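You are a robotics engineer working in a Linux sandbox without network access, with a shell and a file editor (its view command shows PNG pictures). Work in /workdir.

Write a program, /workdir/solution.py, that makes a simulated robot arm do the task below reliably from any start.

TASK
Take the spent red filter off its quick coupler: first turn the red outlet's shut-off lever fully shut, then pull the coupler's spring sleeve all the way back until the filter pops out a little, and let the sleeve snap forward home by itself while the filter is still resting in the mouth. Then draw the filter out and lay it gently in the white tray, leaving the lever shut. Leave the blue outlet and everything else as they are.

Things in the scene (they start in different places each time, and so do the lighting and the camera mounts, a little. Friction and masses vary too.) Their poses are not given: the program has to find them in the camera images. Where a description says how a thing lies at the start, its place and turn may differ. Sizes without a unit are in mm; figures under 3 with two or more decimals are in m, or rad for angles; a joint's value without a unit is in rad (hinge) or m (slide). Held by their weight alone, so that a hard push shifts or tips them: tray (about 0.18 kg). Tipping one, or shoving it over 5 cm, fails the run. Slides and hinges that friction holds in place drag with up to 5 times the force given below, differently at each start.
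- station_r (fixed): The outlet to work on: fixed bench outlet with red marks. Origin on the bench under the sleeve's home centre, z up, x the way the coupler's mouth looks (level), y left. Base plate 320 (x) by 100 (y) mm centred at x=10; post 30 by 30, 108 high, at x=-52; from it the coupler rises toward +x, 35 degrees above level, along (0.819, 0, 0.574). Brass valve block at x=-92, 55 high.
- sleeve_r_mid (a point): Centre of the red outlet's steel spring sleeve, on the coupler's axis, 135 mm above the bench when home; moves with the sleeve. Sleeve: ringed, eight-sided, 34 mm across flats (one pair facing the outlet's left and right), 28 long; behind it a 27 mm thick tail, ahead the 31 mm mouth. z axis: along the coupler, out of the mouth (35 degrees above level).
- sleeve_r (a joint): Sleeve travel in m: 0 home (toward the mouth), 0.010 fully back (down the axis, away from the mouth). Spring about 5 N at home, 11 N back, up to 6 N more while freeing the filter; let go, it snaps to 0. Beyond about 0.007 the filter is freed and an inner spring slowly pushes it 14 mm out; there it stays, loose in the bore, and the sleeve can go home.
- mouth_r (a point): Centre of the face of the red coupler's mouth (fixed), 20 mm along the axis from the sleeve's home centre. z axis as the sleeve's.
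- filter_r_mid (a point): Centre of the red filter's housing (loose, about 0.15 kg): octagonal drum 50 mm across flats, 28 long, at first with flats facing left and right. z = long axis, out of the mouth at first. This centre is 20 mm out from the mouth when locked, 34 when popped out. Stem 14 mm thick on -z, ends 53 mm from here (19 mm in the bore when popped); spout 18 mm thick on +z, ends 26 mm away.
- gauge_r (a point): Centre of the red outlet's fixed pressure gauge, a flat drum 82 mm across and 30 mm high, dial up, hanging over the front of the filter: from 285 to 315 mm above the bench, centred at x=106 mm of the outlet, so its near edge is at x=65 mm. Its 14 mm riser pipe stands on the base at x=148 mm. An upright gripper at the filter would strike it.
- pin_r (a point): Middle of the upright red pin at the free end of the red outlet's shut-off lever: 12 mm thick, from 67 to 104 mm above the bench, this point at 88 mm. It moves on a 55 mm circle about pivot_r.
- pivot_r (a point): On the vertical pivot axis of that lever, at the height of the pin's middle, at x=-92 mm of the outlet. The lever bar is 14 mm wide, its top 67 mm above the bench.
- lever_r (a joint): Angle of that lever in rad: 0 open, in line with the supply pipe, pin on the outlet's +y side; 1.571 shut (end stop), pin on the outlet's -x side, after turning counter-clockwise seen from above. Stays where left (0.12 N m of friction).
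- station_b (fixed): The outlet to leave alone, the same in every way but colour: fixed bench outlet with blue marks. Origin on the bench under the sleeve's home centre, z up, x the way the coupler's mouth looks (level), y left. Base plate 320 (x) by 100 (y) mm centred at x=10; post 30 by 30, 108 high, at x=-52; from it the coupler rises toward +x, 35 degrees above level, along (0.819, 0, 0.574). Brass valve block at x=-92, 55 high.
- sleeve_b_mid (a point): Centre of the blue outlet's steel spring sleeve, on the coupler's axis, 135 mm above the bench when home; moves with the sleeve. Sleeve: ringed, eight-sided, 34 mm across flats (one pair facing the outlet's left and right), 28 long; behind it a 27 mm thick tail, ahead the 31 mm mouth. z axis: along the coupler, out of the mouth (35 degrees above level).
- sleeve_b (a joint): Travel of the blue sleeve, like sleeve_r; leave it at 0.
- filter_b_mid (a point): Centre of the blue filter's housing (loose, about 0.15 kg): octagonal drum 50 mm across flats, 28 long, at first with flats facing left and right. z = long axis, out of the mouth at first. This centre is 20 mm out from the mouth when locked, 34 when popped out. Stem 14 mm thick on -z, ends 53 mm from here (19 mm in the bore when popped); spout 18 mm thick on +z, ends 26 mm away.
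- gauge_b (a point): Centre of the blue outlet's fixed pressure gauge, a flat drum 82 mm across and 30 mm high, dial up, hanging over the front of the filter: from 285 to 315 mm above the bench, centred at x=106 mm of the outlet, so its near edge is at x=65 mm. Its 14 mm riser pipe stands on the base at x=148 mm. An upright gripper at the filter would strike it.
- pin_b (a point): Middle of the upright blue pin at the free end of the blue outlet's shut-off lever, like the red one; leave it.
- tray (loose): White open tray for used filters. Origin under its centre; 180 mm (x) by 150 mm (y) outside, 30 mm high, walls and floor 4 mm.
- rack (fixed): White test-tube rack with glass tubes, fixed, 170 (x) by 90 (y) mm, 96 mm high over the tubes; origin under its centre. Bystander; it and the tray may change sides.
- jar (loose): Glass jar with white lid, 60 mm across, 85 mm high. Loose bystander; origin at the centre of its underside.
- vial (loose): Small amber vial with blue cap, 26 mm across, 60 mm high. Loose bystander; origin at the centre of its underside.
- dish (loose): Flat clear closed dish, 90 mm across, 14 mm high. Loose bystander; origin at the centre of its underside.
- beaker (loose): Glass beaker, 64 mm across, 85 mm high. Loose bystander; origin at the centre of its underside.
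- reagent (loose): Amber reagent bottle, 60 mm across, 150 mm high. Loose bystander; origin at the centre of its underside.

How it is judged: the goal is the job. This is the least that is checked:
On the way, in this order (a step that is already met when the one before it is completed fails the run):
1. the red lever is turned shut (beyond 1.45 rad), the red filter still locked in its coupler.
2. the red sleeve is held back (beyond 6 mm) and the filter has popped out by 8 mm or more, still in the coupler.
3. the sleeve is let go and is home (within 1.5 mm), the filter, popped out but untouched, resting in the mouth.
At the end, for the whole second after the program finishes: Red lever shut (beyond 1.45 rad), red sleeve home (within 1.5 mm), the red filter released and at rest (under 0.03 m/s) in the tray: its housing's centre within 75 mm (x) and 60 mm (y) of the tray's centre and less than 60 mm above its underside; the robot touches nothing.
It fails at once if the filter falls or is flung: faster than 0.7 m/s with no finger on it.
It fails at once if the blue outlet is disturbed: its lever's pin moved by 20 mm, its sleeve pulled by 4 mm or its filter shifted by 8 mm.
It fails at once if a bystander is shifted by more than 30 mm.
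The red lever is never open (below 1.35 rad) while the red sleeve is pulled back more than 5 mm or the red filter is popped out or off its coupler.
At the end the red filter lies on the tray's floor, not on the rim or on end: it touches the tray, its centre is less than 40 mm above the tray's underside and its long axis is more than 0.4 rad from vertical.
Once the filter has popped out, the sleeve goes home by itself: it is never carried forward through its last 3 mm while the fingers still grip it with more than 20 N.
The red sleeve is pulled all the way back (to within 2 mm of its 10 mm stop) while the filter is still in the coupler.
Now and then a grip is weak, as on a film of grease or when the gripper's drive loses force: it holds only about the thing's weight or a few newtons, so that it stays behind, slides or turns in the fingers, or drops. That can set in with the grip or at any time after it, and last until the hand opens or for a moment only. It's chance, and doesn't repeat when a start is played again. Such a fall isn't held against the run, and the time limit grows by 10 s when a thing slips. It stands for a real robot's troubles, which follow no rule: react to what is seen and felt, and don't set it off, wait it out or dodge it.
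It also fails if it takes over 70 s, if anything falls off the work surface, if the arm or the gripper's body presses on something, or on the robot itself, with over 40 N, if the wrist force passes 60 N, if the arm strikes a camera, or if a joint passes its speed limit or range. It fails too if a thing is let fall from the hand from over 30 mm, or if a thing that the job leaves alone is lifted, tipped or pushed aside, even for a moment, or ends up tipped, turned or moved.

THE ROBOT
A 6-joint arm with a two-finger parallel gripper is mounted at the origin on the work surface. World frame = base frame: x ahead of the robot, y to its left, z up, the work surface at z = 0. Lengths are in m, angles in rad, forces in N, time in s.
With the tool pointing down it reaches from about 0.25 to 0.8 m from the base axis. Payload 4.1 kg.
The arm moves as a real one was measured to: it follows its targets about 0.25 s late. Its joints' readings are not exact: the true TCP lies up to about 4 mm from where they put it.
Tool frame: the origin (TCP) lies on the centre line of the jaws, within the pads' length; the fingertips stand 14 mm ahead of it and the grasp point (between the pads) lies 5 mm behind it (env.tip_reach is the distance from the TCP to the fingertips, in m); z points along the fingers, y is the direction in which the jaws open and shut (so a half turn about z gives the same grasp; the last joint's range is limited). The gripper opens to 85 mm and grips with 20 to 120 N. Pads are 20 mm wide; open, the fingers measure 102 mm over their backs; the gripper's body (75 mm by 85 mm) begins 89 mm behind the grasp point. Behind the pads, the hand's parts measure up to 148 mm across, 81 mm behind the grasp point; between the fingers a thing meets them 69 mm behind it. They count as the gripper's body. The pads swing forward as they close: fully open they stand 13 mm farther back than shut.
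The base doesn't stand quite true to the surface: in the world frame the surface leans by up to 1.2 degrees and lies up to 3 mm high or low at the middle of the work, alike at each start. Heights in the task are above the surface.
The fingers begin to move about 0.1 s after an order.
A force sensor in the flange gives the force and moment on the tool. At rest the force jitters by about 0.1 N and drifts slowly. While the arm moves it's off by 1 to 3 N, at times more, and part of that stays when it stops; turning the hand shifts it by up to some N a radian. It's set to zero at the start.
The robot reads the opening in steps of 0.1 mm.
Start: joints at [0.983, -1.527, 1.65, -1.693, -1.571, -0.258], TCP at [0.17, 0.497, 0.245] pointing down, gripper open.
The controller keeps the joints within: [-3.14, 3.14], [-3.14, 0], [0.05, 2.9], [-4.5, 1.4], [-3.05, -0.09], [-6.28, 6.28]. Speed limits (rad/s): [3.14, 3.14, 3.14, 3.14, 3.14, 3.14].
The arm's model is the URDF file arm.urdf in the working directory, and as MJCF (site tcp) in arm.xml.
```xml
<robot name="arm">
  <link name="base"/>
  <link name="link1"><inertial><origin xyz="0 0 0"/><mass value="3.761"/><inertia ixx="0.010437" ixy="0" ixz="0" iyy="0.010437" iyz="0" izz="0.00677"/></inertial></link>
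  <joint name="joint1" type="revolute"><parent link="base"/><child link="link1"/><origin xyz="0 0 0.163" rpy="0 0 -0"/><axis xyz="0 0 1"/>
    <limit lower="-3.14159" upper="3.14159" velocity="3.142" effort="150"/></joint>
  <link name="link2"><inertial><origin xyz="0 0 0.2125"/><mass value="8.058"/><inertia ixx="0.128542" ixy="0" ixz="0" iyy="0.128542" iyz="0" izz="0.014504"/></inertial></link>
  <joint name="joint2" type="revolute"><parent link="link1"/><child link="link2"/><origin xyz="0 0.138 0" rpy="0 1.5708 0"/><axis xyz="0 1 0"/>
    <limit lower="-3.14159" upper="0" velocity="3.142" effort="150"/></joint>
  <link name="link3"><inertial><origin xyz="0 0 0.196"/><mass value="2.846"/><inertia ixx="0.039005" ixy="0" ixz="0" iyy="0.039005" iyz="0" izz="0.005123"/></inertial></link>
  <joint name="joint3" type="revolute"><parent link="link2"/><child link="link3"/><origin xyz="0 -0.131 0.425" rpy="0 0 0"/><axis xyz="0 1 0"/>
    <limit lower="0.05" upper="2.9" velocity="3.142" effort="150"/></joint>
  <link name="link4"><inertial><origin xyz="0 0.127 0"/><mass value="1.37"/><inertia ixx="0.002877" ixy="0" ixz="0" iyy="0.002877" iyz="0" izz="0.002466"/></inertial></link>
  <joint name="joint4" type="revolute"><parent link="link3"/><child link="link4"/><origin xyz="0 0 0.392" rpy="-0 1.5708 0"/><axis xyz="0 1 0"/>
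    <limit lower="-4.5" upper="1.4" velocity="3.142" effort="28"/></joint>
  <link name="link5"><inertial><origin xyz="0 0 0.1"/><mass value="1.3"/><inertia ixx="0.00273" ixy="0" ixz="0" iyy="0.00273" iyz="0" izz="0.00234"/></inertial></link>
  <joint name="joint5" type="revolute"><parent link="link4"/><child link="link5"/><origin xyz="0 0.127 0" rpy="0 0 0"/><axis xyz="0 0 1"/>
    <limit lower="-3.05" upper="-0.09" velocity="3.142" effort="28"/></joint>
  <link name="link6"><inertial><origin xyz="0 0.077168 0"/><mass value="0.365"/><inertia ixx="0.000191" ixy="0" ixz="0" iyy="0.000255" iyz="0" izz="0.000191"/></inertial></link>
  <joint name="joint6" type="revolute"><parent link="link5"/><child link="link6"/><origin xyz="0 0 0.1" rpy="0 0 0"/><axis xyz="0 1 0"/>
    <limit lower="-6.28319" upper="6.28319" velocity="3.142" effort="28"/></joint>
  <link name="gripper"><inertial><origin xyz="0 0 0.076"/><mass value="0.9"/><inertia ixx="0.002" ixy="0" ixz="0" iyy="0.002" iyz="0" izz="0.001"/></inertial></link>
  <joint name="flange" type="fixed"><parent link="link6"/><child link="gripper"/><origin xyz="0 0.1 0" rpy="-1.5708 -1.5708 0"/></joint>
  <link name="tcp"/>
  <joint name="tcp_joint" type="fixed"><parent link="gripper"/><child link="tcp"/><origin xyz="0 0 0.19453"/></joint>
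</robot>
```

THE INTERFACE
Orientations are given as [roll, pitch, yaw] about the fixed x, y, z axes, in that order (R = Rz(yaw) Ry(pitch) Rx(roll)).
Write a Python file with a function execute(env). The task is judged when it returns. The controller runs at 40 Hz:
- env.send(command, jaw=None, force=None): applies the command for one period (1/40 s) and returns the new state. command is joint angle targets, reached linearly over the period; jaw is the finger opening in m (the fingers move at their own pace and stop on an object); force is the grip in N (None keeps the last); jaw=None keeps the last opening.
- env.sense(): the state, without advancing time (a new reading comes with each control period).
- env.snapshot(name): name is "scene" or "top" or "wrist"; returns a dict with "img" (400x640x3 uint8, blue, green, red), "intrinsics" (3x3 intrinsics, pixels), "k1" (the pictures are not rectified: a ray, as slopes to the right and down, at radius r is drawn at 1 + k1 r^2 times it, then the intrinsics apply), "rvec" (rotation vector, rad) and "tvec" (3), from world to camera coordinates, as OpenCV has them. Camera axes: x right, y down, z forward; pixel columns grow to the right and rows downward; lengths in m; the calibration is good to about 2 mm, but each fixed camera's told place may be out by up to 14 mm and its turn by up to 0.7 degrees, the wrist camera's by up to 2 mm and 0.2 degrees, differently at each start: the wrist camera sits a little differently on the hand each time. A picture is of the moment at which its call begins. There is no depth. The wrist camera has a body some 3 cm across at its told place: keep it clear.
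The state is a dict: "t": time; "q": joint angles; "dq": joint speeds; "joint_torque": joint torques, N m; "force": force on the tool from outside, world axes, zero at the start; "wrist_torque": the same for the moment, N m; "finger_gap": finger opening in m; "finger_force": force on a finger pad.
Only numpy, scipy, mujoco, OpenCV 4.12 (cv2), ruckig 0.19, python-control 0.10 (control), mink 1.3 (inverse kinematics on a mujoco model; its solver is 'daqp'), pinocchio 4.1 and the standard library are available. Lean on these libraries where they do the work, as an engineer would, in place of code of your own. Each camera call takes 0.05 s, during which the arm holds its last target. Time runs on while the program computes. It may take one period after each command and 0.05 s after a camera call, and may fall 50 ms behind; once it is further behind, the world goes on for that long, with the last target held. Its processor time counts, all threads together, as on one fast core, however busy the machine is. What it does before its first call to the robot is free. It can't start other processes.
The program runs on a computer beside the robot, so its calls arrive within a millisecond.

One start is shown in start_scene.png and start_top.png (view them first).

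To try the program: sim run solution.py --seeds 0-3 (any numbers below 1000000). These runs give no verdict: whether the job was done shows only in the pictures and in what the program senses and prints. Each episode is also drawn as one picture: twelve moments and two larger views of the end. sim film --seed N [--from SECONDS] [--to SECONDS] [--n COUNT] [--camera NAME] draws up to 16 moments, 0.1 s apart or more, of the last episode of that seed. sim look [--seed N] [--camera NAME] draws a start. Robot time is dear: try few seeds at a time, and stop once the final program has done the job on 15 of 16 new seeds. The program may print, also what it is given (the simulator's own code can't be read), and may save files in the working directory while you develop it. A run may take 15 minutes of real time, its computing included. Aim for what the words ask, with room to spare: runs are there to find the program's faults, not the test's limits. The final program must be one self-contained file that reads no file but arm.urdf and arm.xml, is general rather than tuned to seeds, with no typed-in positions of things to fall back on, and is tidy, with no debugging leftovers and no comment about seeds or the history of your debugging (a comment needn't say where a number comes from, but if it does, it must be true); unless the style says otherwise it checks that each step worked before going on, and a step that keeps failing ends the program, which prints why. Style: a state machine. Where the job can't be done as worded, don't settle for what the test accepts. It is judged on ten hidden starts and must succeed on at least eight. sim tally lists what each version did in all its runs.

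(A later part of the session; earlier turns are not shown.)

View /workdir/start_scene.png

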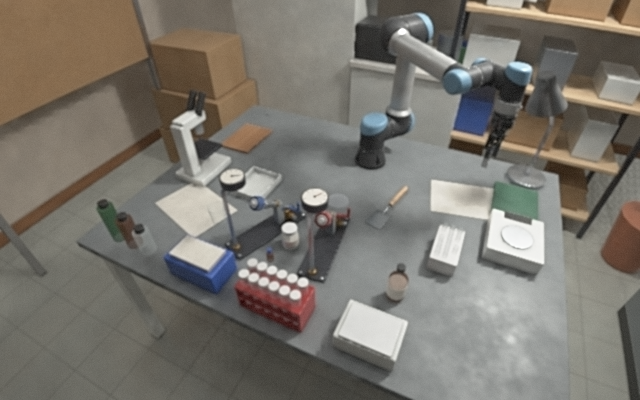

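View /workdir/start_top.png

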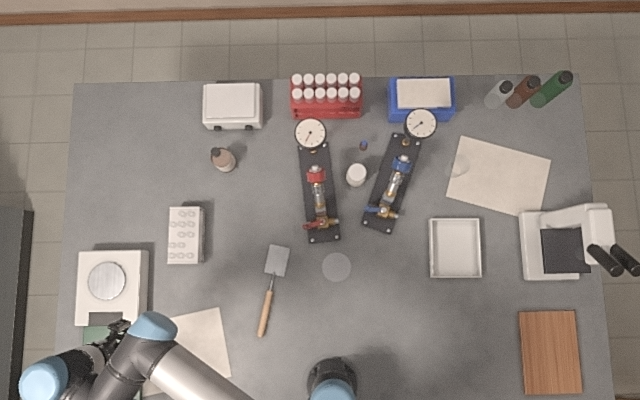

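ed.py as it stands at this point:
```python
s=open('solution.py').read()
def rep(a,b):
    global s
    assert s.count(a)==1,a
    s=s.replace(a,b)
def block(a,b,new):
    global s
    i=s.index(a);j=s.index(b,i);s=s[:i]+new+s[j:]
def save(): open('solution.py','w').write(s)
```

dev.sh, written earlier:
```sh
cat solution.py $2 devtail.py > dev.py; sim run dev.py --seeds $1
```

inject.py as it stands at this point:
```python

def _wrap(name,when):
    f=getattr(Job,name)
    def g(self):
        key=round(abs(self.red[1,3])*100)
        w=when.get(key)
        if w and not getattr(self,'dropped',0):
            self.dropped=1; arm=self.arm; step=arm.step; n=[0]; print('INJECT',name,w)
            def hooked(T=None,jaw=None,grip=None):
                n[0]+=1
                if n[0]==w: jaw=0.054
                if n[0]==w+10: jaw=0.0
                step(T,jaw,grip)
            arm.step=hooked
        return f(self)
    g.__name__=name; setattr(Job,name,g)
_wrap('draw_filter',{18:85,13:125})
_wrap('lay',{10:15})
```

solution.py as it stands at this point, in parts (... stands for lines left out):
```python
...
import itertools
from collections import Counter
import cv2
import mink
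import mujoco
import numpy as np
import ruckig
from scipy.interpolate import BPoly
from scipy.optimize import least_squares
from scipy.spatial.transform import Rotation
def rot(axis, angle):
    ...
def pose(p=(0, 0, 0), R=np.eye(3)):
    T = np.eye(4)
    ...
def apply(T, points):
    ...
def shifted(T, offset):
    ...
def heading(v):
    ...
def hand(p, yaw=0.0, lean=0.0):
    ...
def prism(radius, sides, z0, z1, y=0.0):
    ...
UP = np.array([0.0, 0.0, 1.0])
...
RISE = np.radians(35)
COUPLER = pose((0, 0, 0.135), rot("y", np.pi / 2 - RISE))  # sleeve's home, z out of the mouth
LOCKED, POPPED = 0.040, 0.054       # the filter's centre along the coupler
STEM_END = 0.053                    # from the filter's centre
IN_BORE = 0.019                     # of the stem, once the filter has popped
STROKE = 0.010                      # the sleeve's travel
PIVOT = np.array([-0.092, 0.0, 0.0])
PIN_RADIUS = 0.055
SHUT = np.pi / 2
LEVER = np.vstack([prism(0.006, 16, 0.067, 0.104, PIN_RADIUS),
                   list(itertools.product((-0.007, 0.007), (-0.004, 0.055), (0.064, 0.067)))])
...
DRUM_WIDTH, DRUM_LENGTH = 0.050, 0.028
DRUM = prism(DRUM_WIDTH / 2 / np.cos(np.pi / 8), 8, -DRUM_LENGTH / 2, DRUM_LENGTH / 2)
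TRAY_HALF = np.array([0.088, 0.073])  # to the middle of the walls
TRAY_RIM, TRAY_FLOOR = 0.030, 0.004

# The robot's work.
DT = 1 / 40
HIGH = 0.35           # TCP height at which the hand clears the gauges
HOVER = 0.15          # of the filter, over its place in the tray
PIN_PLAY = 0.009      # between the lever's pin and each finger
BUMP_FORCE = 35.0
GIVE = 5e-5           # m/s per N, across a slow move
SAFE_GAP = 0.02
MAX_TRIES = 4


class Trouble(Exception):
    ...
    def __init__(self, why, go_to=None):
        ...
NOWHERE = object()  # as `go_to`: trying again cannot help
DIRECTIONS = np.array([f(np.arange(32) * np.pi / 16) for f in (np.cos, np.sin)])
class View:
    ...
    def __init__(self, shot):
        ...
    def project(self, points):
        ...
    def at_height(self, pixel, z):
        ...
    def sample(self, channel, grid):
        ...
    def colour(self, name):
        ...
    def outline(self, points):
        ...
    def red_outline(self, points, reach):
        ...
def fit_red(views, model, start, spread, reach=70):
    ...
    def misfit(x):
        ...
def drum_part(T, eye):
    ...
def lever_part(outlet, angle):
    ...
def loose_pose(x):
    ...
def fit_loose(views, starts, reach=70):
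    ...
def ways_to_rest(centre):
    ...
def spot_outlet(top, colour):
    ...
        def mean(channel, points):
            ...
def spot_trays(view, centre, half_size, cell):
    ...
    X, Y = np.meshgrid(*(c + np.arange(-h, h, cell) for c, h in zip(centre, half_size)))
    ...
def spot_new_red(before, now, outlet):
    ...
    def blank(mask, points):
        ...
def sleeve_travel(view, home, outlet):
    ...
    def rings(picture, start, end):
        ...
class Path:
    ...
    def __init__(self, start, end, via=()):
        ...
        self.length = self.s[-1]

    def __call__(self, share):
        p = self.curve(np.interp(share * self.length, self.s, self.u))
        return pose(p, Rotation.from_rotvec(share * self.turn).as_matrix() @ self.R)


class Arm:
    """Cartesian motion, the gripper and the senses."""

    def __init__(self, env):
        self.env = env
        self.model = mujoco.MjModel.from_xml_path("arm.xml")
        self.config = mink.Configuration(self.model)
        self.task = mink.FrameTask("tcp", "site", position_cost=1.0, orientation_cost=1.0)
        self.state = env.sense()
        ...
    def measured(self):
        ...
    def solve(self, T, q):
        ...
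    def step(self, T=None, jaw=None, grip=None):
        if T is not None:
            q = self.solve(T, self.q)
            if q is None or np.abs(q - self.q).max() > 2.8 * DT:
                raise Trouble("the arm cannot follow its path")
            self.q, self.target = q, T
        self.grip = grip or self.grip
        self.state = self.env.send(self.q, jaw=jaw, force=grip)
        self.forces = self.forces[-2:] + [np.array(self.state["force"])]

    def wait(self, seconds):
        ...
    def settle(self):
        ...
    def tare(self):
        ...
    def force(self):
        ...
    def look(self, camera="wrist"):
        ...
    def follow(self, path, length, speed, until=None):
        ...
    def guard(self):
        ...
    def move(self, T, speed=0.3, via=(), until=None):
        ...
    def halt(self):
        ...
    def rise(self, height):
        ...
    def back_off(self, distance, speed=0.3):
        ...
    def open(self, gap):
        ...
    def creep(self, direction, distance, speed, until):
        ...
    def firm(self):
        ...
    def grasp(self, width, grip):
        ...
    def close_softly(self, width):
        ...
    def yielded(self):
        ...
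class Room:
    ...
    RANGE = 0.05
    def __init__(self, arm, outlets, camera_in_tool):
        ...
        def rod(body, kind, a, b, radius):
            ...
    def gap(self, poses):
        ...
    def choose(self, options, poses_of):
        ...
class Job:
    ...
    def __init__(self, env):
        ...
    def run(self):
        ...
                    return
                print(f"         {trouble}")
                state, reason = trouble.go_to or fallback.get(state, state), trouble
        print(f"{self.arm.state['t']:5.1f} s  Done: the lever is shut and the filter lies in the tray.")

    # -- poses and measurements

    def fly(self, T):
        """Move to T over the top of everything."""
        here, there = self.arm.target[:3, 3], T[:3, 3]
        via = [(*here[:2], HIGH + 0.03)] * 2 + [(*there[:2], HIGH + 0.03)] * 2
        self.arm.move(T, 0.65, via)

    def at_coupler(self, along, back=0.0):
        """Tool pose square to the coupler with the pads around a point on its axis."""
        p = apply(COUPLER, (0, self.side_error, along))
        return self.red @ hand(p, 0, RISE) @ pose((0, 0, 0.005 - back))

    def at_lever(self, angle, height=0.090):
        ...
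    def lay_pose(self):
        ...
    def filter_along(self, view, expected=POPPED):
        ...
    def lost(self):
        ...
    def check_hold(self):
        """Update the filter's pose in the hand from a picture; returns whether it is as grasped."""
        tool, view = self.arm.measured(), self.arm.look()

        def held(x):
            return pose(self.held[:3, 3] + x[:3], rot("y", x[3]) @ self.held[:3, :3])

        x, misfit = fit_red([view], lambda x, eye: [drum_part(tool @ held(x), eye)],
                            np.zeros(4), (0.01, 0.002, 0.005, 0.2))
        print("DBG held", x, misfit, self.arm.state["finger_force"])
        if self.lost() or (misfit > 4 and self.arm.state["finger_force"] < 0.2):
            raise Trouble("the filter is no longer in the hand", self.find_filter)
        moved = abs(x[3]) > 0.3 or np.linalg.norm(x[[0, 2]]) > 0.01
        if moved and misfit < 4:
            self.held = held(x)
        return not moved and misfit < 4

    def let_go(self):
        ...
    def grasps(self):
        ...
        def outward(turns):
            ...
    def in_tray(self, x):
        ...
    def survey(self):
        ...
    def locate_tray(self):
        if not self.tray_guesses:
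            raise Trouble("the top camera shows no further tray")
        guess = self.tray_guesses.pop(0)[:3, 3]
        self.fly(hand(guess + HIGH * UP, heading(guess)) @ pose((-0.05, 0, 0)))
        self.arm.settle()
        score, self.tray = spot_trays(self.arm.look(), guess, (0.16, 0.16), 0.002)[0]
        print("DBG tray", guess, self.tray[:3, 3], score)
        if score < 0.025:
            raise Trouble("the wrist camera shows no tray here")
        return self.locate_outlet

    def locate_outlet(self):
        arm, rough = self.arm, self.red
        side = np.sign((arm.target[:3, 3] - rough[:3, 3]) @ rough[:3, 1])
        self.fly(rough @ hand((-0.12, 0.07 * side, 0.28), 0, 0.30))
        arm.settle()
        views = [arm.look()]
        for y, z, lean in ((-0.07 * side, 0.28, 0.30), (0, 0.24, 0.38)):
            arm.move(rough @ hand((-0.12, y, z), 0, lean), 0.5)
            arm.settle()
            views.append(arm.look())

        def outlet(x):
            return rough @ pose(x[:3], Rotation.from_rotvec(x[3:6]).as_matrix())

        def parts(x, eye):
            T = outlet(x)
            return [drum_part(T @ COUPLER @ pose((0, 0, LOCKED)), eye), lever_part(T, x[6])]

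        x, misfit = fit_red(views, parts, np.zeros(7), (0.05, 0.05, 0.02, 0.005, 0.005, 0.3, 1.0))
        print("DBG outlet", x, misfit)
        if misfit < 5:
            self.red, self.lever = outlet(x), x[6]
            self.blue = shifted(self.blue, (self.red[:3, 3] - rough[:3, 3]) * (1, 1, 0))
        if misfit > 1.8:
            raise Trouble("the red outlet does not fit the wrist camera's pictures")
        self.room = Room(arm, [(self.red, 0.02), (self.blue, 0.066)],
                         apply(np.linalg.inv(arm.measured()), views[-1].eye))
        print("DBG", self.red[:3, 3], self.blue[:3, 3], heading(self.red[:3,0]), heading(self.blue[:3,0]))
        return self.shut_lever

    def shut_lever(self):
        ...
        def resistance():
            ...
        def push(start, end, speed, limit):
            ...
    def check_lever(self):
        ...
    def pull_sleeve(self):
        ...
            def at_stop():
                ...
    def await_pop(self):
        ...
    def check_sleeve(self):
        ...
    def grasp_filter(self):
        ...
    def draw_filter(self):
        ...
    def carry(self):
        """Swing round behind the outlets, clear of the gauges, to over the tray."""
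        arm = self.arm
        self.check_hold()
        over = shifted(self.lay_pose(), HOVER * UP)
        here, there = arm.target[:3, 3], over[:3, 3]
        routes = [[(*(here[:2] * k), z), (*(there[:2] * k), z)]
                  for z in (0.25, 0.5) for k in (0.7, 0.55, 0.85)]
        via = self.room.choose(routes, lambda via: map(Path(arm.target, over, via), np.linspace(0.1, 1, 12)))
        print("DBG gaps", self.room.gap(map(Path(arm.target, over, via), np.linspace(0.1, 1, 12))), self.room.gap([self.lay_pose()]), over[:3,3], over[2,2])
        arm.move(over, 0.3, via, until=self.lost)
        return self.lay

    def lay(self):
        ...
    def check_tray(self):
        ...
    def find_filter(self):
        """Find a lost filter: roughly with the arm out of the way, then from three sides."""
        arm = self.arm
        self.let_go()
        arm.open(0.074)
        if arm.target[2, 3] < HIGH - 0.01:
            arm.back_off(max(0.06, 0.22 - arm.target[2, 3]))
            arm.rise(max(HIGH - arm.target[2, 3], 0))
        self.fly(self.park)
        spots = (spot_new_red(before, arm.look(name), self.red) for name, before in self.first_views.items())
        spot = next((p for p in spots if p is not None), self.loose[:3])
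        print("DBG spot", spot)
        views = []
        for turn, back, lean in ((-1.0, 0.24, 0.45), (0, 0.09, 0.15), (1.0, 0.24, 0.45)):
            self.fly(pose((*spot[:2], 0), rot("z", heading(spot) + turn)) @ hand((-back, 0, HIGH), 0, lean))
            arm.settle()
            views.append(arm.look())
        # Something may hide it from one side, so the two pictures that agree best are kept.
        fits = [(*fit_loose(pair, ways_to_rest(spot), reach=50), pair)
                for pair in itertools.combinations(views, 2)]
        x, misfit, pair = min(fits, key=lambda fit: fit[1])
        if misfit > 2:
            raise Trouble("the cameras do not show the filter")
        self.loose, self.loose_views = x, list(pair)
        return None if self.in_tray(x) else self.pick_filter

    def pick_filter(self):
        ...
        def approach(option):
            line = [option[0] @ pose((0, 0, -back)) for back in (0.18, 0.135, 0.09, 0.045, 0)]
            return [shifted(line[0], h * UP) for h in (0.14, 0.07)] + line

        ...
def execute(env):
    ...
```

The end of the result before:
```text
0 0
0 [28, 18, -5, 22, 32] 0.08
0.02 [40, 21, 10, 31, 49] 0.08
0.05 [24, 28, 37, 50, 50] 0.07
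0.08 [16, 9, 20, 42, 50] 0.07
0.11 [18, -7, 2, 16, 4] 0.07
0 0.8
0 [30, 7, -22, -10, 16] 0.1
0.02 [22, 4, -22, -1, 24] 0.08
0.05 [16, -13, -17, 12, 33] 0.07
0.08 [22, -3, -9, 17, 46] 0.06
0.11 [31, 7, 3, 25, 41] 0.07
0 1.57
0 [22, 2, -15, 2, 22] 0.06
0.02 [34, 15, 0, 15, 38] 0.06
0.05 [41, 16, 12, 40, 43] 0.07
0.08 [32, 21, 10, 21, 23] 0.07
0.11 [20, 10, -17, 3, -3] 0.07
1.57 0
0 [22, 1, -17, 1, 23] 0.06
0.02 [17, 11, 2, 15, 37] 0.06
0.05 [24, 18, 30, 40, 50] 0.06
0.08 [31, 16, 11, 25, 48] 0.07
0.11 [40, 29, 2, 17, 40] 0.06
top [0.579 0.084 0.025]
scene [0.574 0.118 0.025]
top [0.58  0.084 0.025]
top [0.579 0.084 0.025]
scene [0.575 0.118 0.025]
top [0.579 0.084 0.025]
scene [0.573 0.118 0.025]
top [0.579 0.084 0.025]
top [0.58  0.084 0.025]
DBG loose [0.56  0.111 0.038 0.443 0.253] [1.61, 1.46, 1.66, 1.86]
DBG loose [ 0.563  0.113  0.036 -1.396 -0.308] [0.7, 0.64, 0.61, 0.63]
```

```bash
cd /workdir; sed -i 's/{18:85,13:125}/{18:85,13:108}/' inject.py; sh dev.sh 7-8 inject.py | grep -v -e travel -e 'spot [rb]' -e 'DBG lever' -e outlet -e along
```

```text
seed 7: ran (55.98 s, 0.45 s of it while the program computed)
  peaks (forces smoothed over 0.04 s; joint_speed as a share of its limit): {'wrist_N': 26.43, 'joint_speed': 0.54}
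  printed:
      0.0 s  survey
      0.0 s  locate_tray
    DBG tray [0.5235 0.2535 0.    ] [0.5185 0.2604 0.    ] 0.07337316125631332
    DBG [ 0.5687 -0.1783 -0.0063] [0.5598 0.0539 0.    ] -0.36371668632402243 -0.1047197551196598
      7.3 s  shut_lever
     14.9 s  check_lever
     15.5 s  pull_sleeve
    DBG side -0.0032361055761147214
     22.0 s  check_sleeve
     23.8 s  grasp_filter
     26.6 s  draw_filter
    INJECT draw_filter 85
     29.8 s  carry
    DBG held [-0.0065 -0.0033  0.0056  0.3224] 12.677562975340196 0.0
             the filter is no longer in the hand
     29.9 s  find_filter
    DBG spot [ 0.629  -0.2042  0.025 ]
             the arm cannot follow its path
     37.6 s  find_filter
    DBG spot [ 0.6288 -0.204   0.025 ]
             the arm cannot follow its path
     43.2 s  find_filter
    DBG spot [ 0.6292 -0.2044  0.025 ]
             the arm cannot follow its path
     48.9 s  find_filter
    DBG spot [ 0.629  -0.2043  0.025 ]
             the arm cannot follow its path
    Stopped: find_filter keeps failing (the arm cannot follow its path).
    TAG 2194
seed 8: ran (53.48 s, 0.42 s of it while the program computed)
  peaks (forces smoothed over 0.04 s; joint_speed as a share of its limit): {'wrist_N': 26.76, 'joint_speed': 0.53}
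  printed:
      0.0 s  survey
      0.0 s  locate_tray
    DBG tray [0.3833 0.2782 0.    ] [0.3802 0.2898 0.    ] 0.0729365274310112
    DBG [ 0.5522  0.1274 -0.0043] [ 0.599  -0.1693  0.    ] 0.11610324743713733 0.0
      6.8 s  shut_lever
     14.6 s  check_lever
     15.2 s  pull_sleeve
    DBG side -0.0018603297513076697
     21.6 s  check_sleeve
     23.4 s  grasp_filter
     26.2 s  draw_filter
    INJECT draw_filter 108
     29.4 s  carry
    DBG held [ 0.0044 -0.0024  0.0091  0.3797] 2.806915836405142 0.0
    DBG gaps 0.05 0.05 [0.3813 0.2926 0.1863] -0.9287768896159421
     29.7 s  lay
    DBG held [0. 0. 0. 0.] inf 0.0
             the filter is no longer in the hand
     29.7 s  find_filter
    DBG spot [ 0.6522 -0.0031  0.025 ]
             the arm cannot follow its path
     36.7 s  find_filter
    DBG spot [ 0.6522 -0.0028  0.025 ]
             the arm cannot follow its path
     41.8 s  find_filter
    DBG spot [ 0.6523 -0.0029  0.025 ]
             the arm cannot follow its path
     46.9 s  find_filter
    DBG spot [ 0.6522 -0.003   0.025 ]
             the arm cannot follow its path
    Stopped: find_filter keeps failing (the arm cannot follow its path).
    TAG 6956
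seed 7 drawn, picture: /workdir/pics/film_20_7.png
seed 8 drawn, picture: /workdir/pics/film_20_8.png
2 run
```

```bash
cd /workdir; python3 - <<'E'
from ed import *
block("        for turn, back, lean in","            arm.settle()",'''        for y in (0.18, 0, -0.18):
            self.fly(pose((*spot[:2], 0), rot("z", heading(spot))) @ hand((-0.09, y, HIGH), 0, 0.15))
''')
block("    def fly(self","    def at_coupler",'''    def overhead(self, T):
        """Control points for a path to T over the top of everything."""
        here, there = self.arm.target[:3, 3], T[:3, 3]
        return [(*here[:2], HIGH + 0.03)] * 2 + [(*there[:2], HIGH + 0.03)] * 2

    def fly(self, T):
        self.arm.move(T, 0.65, self.overhead(T))

''')
rep("            return [shifted(line[0], h * UP) for h in (0.14, 0.07)] + line\n","            return Path(arm.target, line[0], self.overhead(line[0])).poses() + line\n")
rep("lambda via: map(Path(arm.target, over, via), np.linspace(0.1, 1, 12)))","lambda via: Path(arm.target, over, via).poses())")
rep("\n\nclass Arm:","\n    def poses(self):\n        return [self(share) for share in np.linspace(0.08, 1, 14)]\n\n\nclass Arm:")
block("            if q is None or np.abs","        self.grip = grip or",'''            if q is None or np.abs(q - self.q).max() > 0.4:
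                raise Trouble("the arm cannot follow its path")
            # A step too large for the joints is spread over several periods.
            periods = int(np.abs(q - self.q).max() / (JOINT_SPEED * DT)) + 1
            for between in np.linspace(self.q, q, periods + 1)[1:-1]:
                self.env.send(between)
            self.q, self.target = q, T
''')
rep("BUMP_FORCE =","JOINT_SPEED = 2.4\nBUMP_FORCE =")
rep('''        if self.lost() or (misfit > 4 and self.arm.state["finger_force"] < 0.2):''','''        if self.lost() or (misfit > 4 and self.arm.state["finger_force"] < 0.2):''')
save()
E
cat > t7.py <<'E'
import pickle
from solution import *
np.set_printoptions(precision=3,suppress=True,linewidth=170)
D=pickle.load(open('d/r_2194.pk','rb'))
class E:
    def __init__(s): s.s=dict(D['log'][0][0]);s.n=0
    def sense(s): return s.s
    def send(s,q,jaw=None,force=None): s.s=dict(s.s,q=np.array(q),force=np.zeros(3));s.n+=1;return s.s
for loc in [(x,y) for x in (-.25,.02,.07) for y in (-.15,0,.1)]:
  for yaw,dip in ((0,0),(1.2,0),(0,1.57)):
    e=E();j=Job(e);arm=j.arm;j.red=D['red'];j.blue=D['blue'];j.tray=D['tray'];j.room=Room(j.arm,[(j.red,.02),(j.blue,.066)],np.array([.083,.018,-.174]))
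    spot=apply(j.red,(*loc,.033));j.loose=np.r_[spot,heading(j.red[:3,0])+yaw,dip]
    try:
        for y in (0.18, 0, -0.18): j.fly(pose((*spot[:2], 0), rot("z", heading(spot))) @ hand((-0.09, y, HIGH), 0, 0.15))
        def approach(option):
            line = [option[0] @ pose((0, 0, -back)) for back in (0.18, 0.135, 0.09, 0.045, 0)]
            return Path(arm.target, line[0], j.overhead(line[0])).poses() + line
        g,w=j.room.choose(j.grasps(),approach);gap=j.room.gap(approach((g,w)))
        j.fly(g@pose((0,0,-.18)));arm.move(g);j.held=np.linalg.inv(g)@loose_pose(j.loose);arm.back_off(.18);arm.rise(max(0.24 - arm.target[2, 3], 0))
        j.check_hold=lambda:True;j.lost=lambda:False
        import io,contextlib
        with contextlib.redirect_stdout(io.StringIO()): j.carry()
        d=j.lay_pose();arm.move(d);F=np.linalg.inv(j.tray)@d@j.held
        print(loc,yaw,dip,'ok',w,round(gap,3),g[:3,2],F[:3,3],F[:3,2],e.n/40)
    except Trouble as t: print(loc,yaw,dip,t,e.n/40)
E
python3 t7.py
```

```text
(-0.25, -0.15) 0 0 ok 0.05 0.05 [ 0.  0. -1.] [ 0.    -0.     0.029] [-1.  0.  0.] 11.3
(-0.25, -0.15) 1.2 0 ok 0.05 0.05 [ 0.  0. -1.] [ 0.    -0.     0.029] [-1.  0.  0.] 11.95
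(-0.25, -0.15) 0 1.57 ok 0.05 0.05 [ 0.655  0.294 -0.697] [ 0.    -0.     0.029] [-0.985 -0.001 -0.171] 13.5
(-0.25, 0) 0 0 ok 0.05 0.05 [ 0.  0. -1.] [ 0.    -0.     0.029] [-1.  0.  0.] 10.725
(-0.25, 0) 1.2 0 ok 0.05 0.05 [ 0.  0. -1.] [ 0.    -0.     0.029] [-1.  0.  0.] 11.2
(-0.25, 0) 0 1.57 ok 0.05 0.05 [ 0.655  0.294 -0.697] [ 0.    -0.     0.029] [-0.985 -0.001 -0.171] 13.075
(-0.25, 0.1) 0 0 ok 0.05 0.047 [ 0.  0. -1.] [ 0.    -0.     0.029] [-1.  0.  0.] 10.3
(-0.25, 0.1) 1.2 0 ok 0.05 0.041 [ 0.  0. -1.] [ 0.    -0.     0.029] [-1.  0.  0.] 10.625
(-0.25, 0.1) 0 1.57 ok 0.05 0.028 [ 0.294 -0.655 -0.697] [ 0.    -0.     0.029] [-0.985  0.001 -0.171] 12.9
(0.02, -0.15) 0 0 ok 0.05 0.05 [ 0.  0. -1.] [ 0.    -0.     0.029] [-1.  0.  0.] 11.725
(0.02, -0.15) 1.2 0 ok 0.05 0.025 [ 0.  0. -1.] [ 0.    -0.     0.029] [-1.  0.  0.] 12.3
(0.02, -0.15) 0 1.57 ok 0.05 0.042 [ 0.67  -0.255 -0.697] [ 0.    -0.     0.029] [-0.985  0.    -0.171] 15.325
(0.02, 0) 0 0 ok 0.028 0.01 [ 0.299  0.786 -0.54 ] [ 0.    -0.     0.029] [-1.  0.  0.] 12.525
(0.02, 0) 1.2 0 there is no room for the arm 3.725
(0.02, 0) 0 1.57 ok 0.05 0.002 [ 0.299  0.786 -0.54 ] [ 0.    -0.     0.029] [-1.    -0.001 -0.   ] 13.35
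(0.02, 0.1) 0 0 ok 0.028 0.043 [ 0.  0. -1.] [ 0.    -0.     0.029] [ 1. -0.  0.] 13.125
(0.02, 0.1) 1.2 0 ok 0.05 0.025 [ 0.  0. -1.] [ 0.    -0.     0.029] [-1.  0.  0.] 11.275
(0.02, 0.1) 0 1.57 ok 0.05 0.003 [ 0.67  -0.255 -0.697] [ 0.    -0.     0.029] [-0.985  0.    -0.171] 13.3
(0.07, -0.15) 0 0 ok 0.05 0.039 [ 0.  0. -1.] [ 0.    -0.     0.029] [-1.  0.  0.] 11.85
(0.07, -0.15) 1.2 0 ok 0.05 0.05 [ 0.  0. -1.] [ 0.    -0.     0.029] [1. 0. 0.] 13.3
(0.07, -0.15) 0 1.57 ok 0.05 0.05 [ 0.67  -0.255 -0.697] [ 0.    -0.     0.029] [-0.985  0.    -0.171] 15.475
(0.07, 0) 0 0 ok 0.028 0.027 [ 0.255  0.67  -0.697] [ 0.    -0.     0.029] [-1.  0.  0.] 12.375
(0.07, 0) 1.2 0 there is no room for the arm 3.8
(0.07, 0) 0 1.57 ok 0.05 0.021 [ 0.299  0.786 -0.54 ] [ 0.    -0.     0.029] [-1.    -0.001 -0.   ] 13.475
(0.07, 0.1) 0 0 ok 0.028 0.021 [ 0.  0. -1.] [ 0.    -0.     0.029] [-1.  0.  0.] 11.05
(0.07, 0.1) 1.2 0 ok 0.05 0.019 [ 0.  0. -1.] [ 0.    -0.     0.029] [1. 0. 0.] 12.775
(0.07, 0.1) 0 1.57 ok 0.05 0.003 [ 0.67  -0.255 -0.697] [ 0.    -0.     0.029] [-0.985  0.    -0.171] 13.4
```

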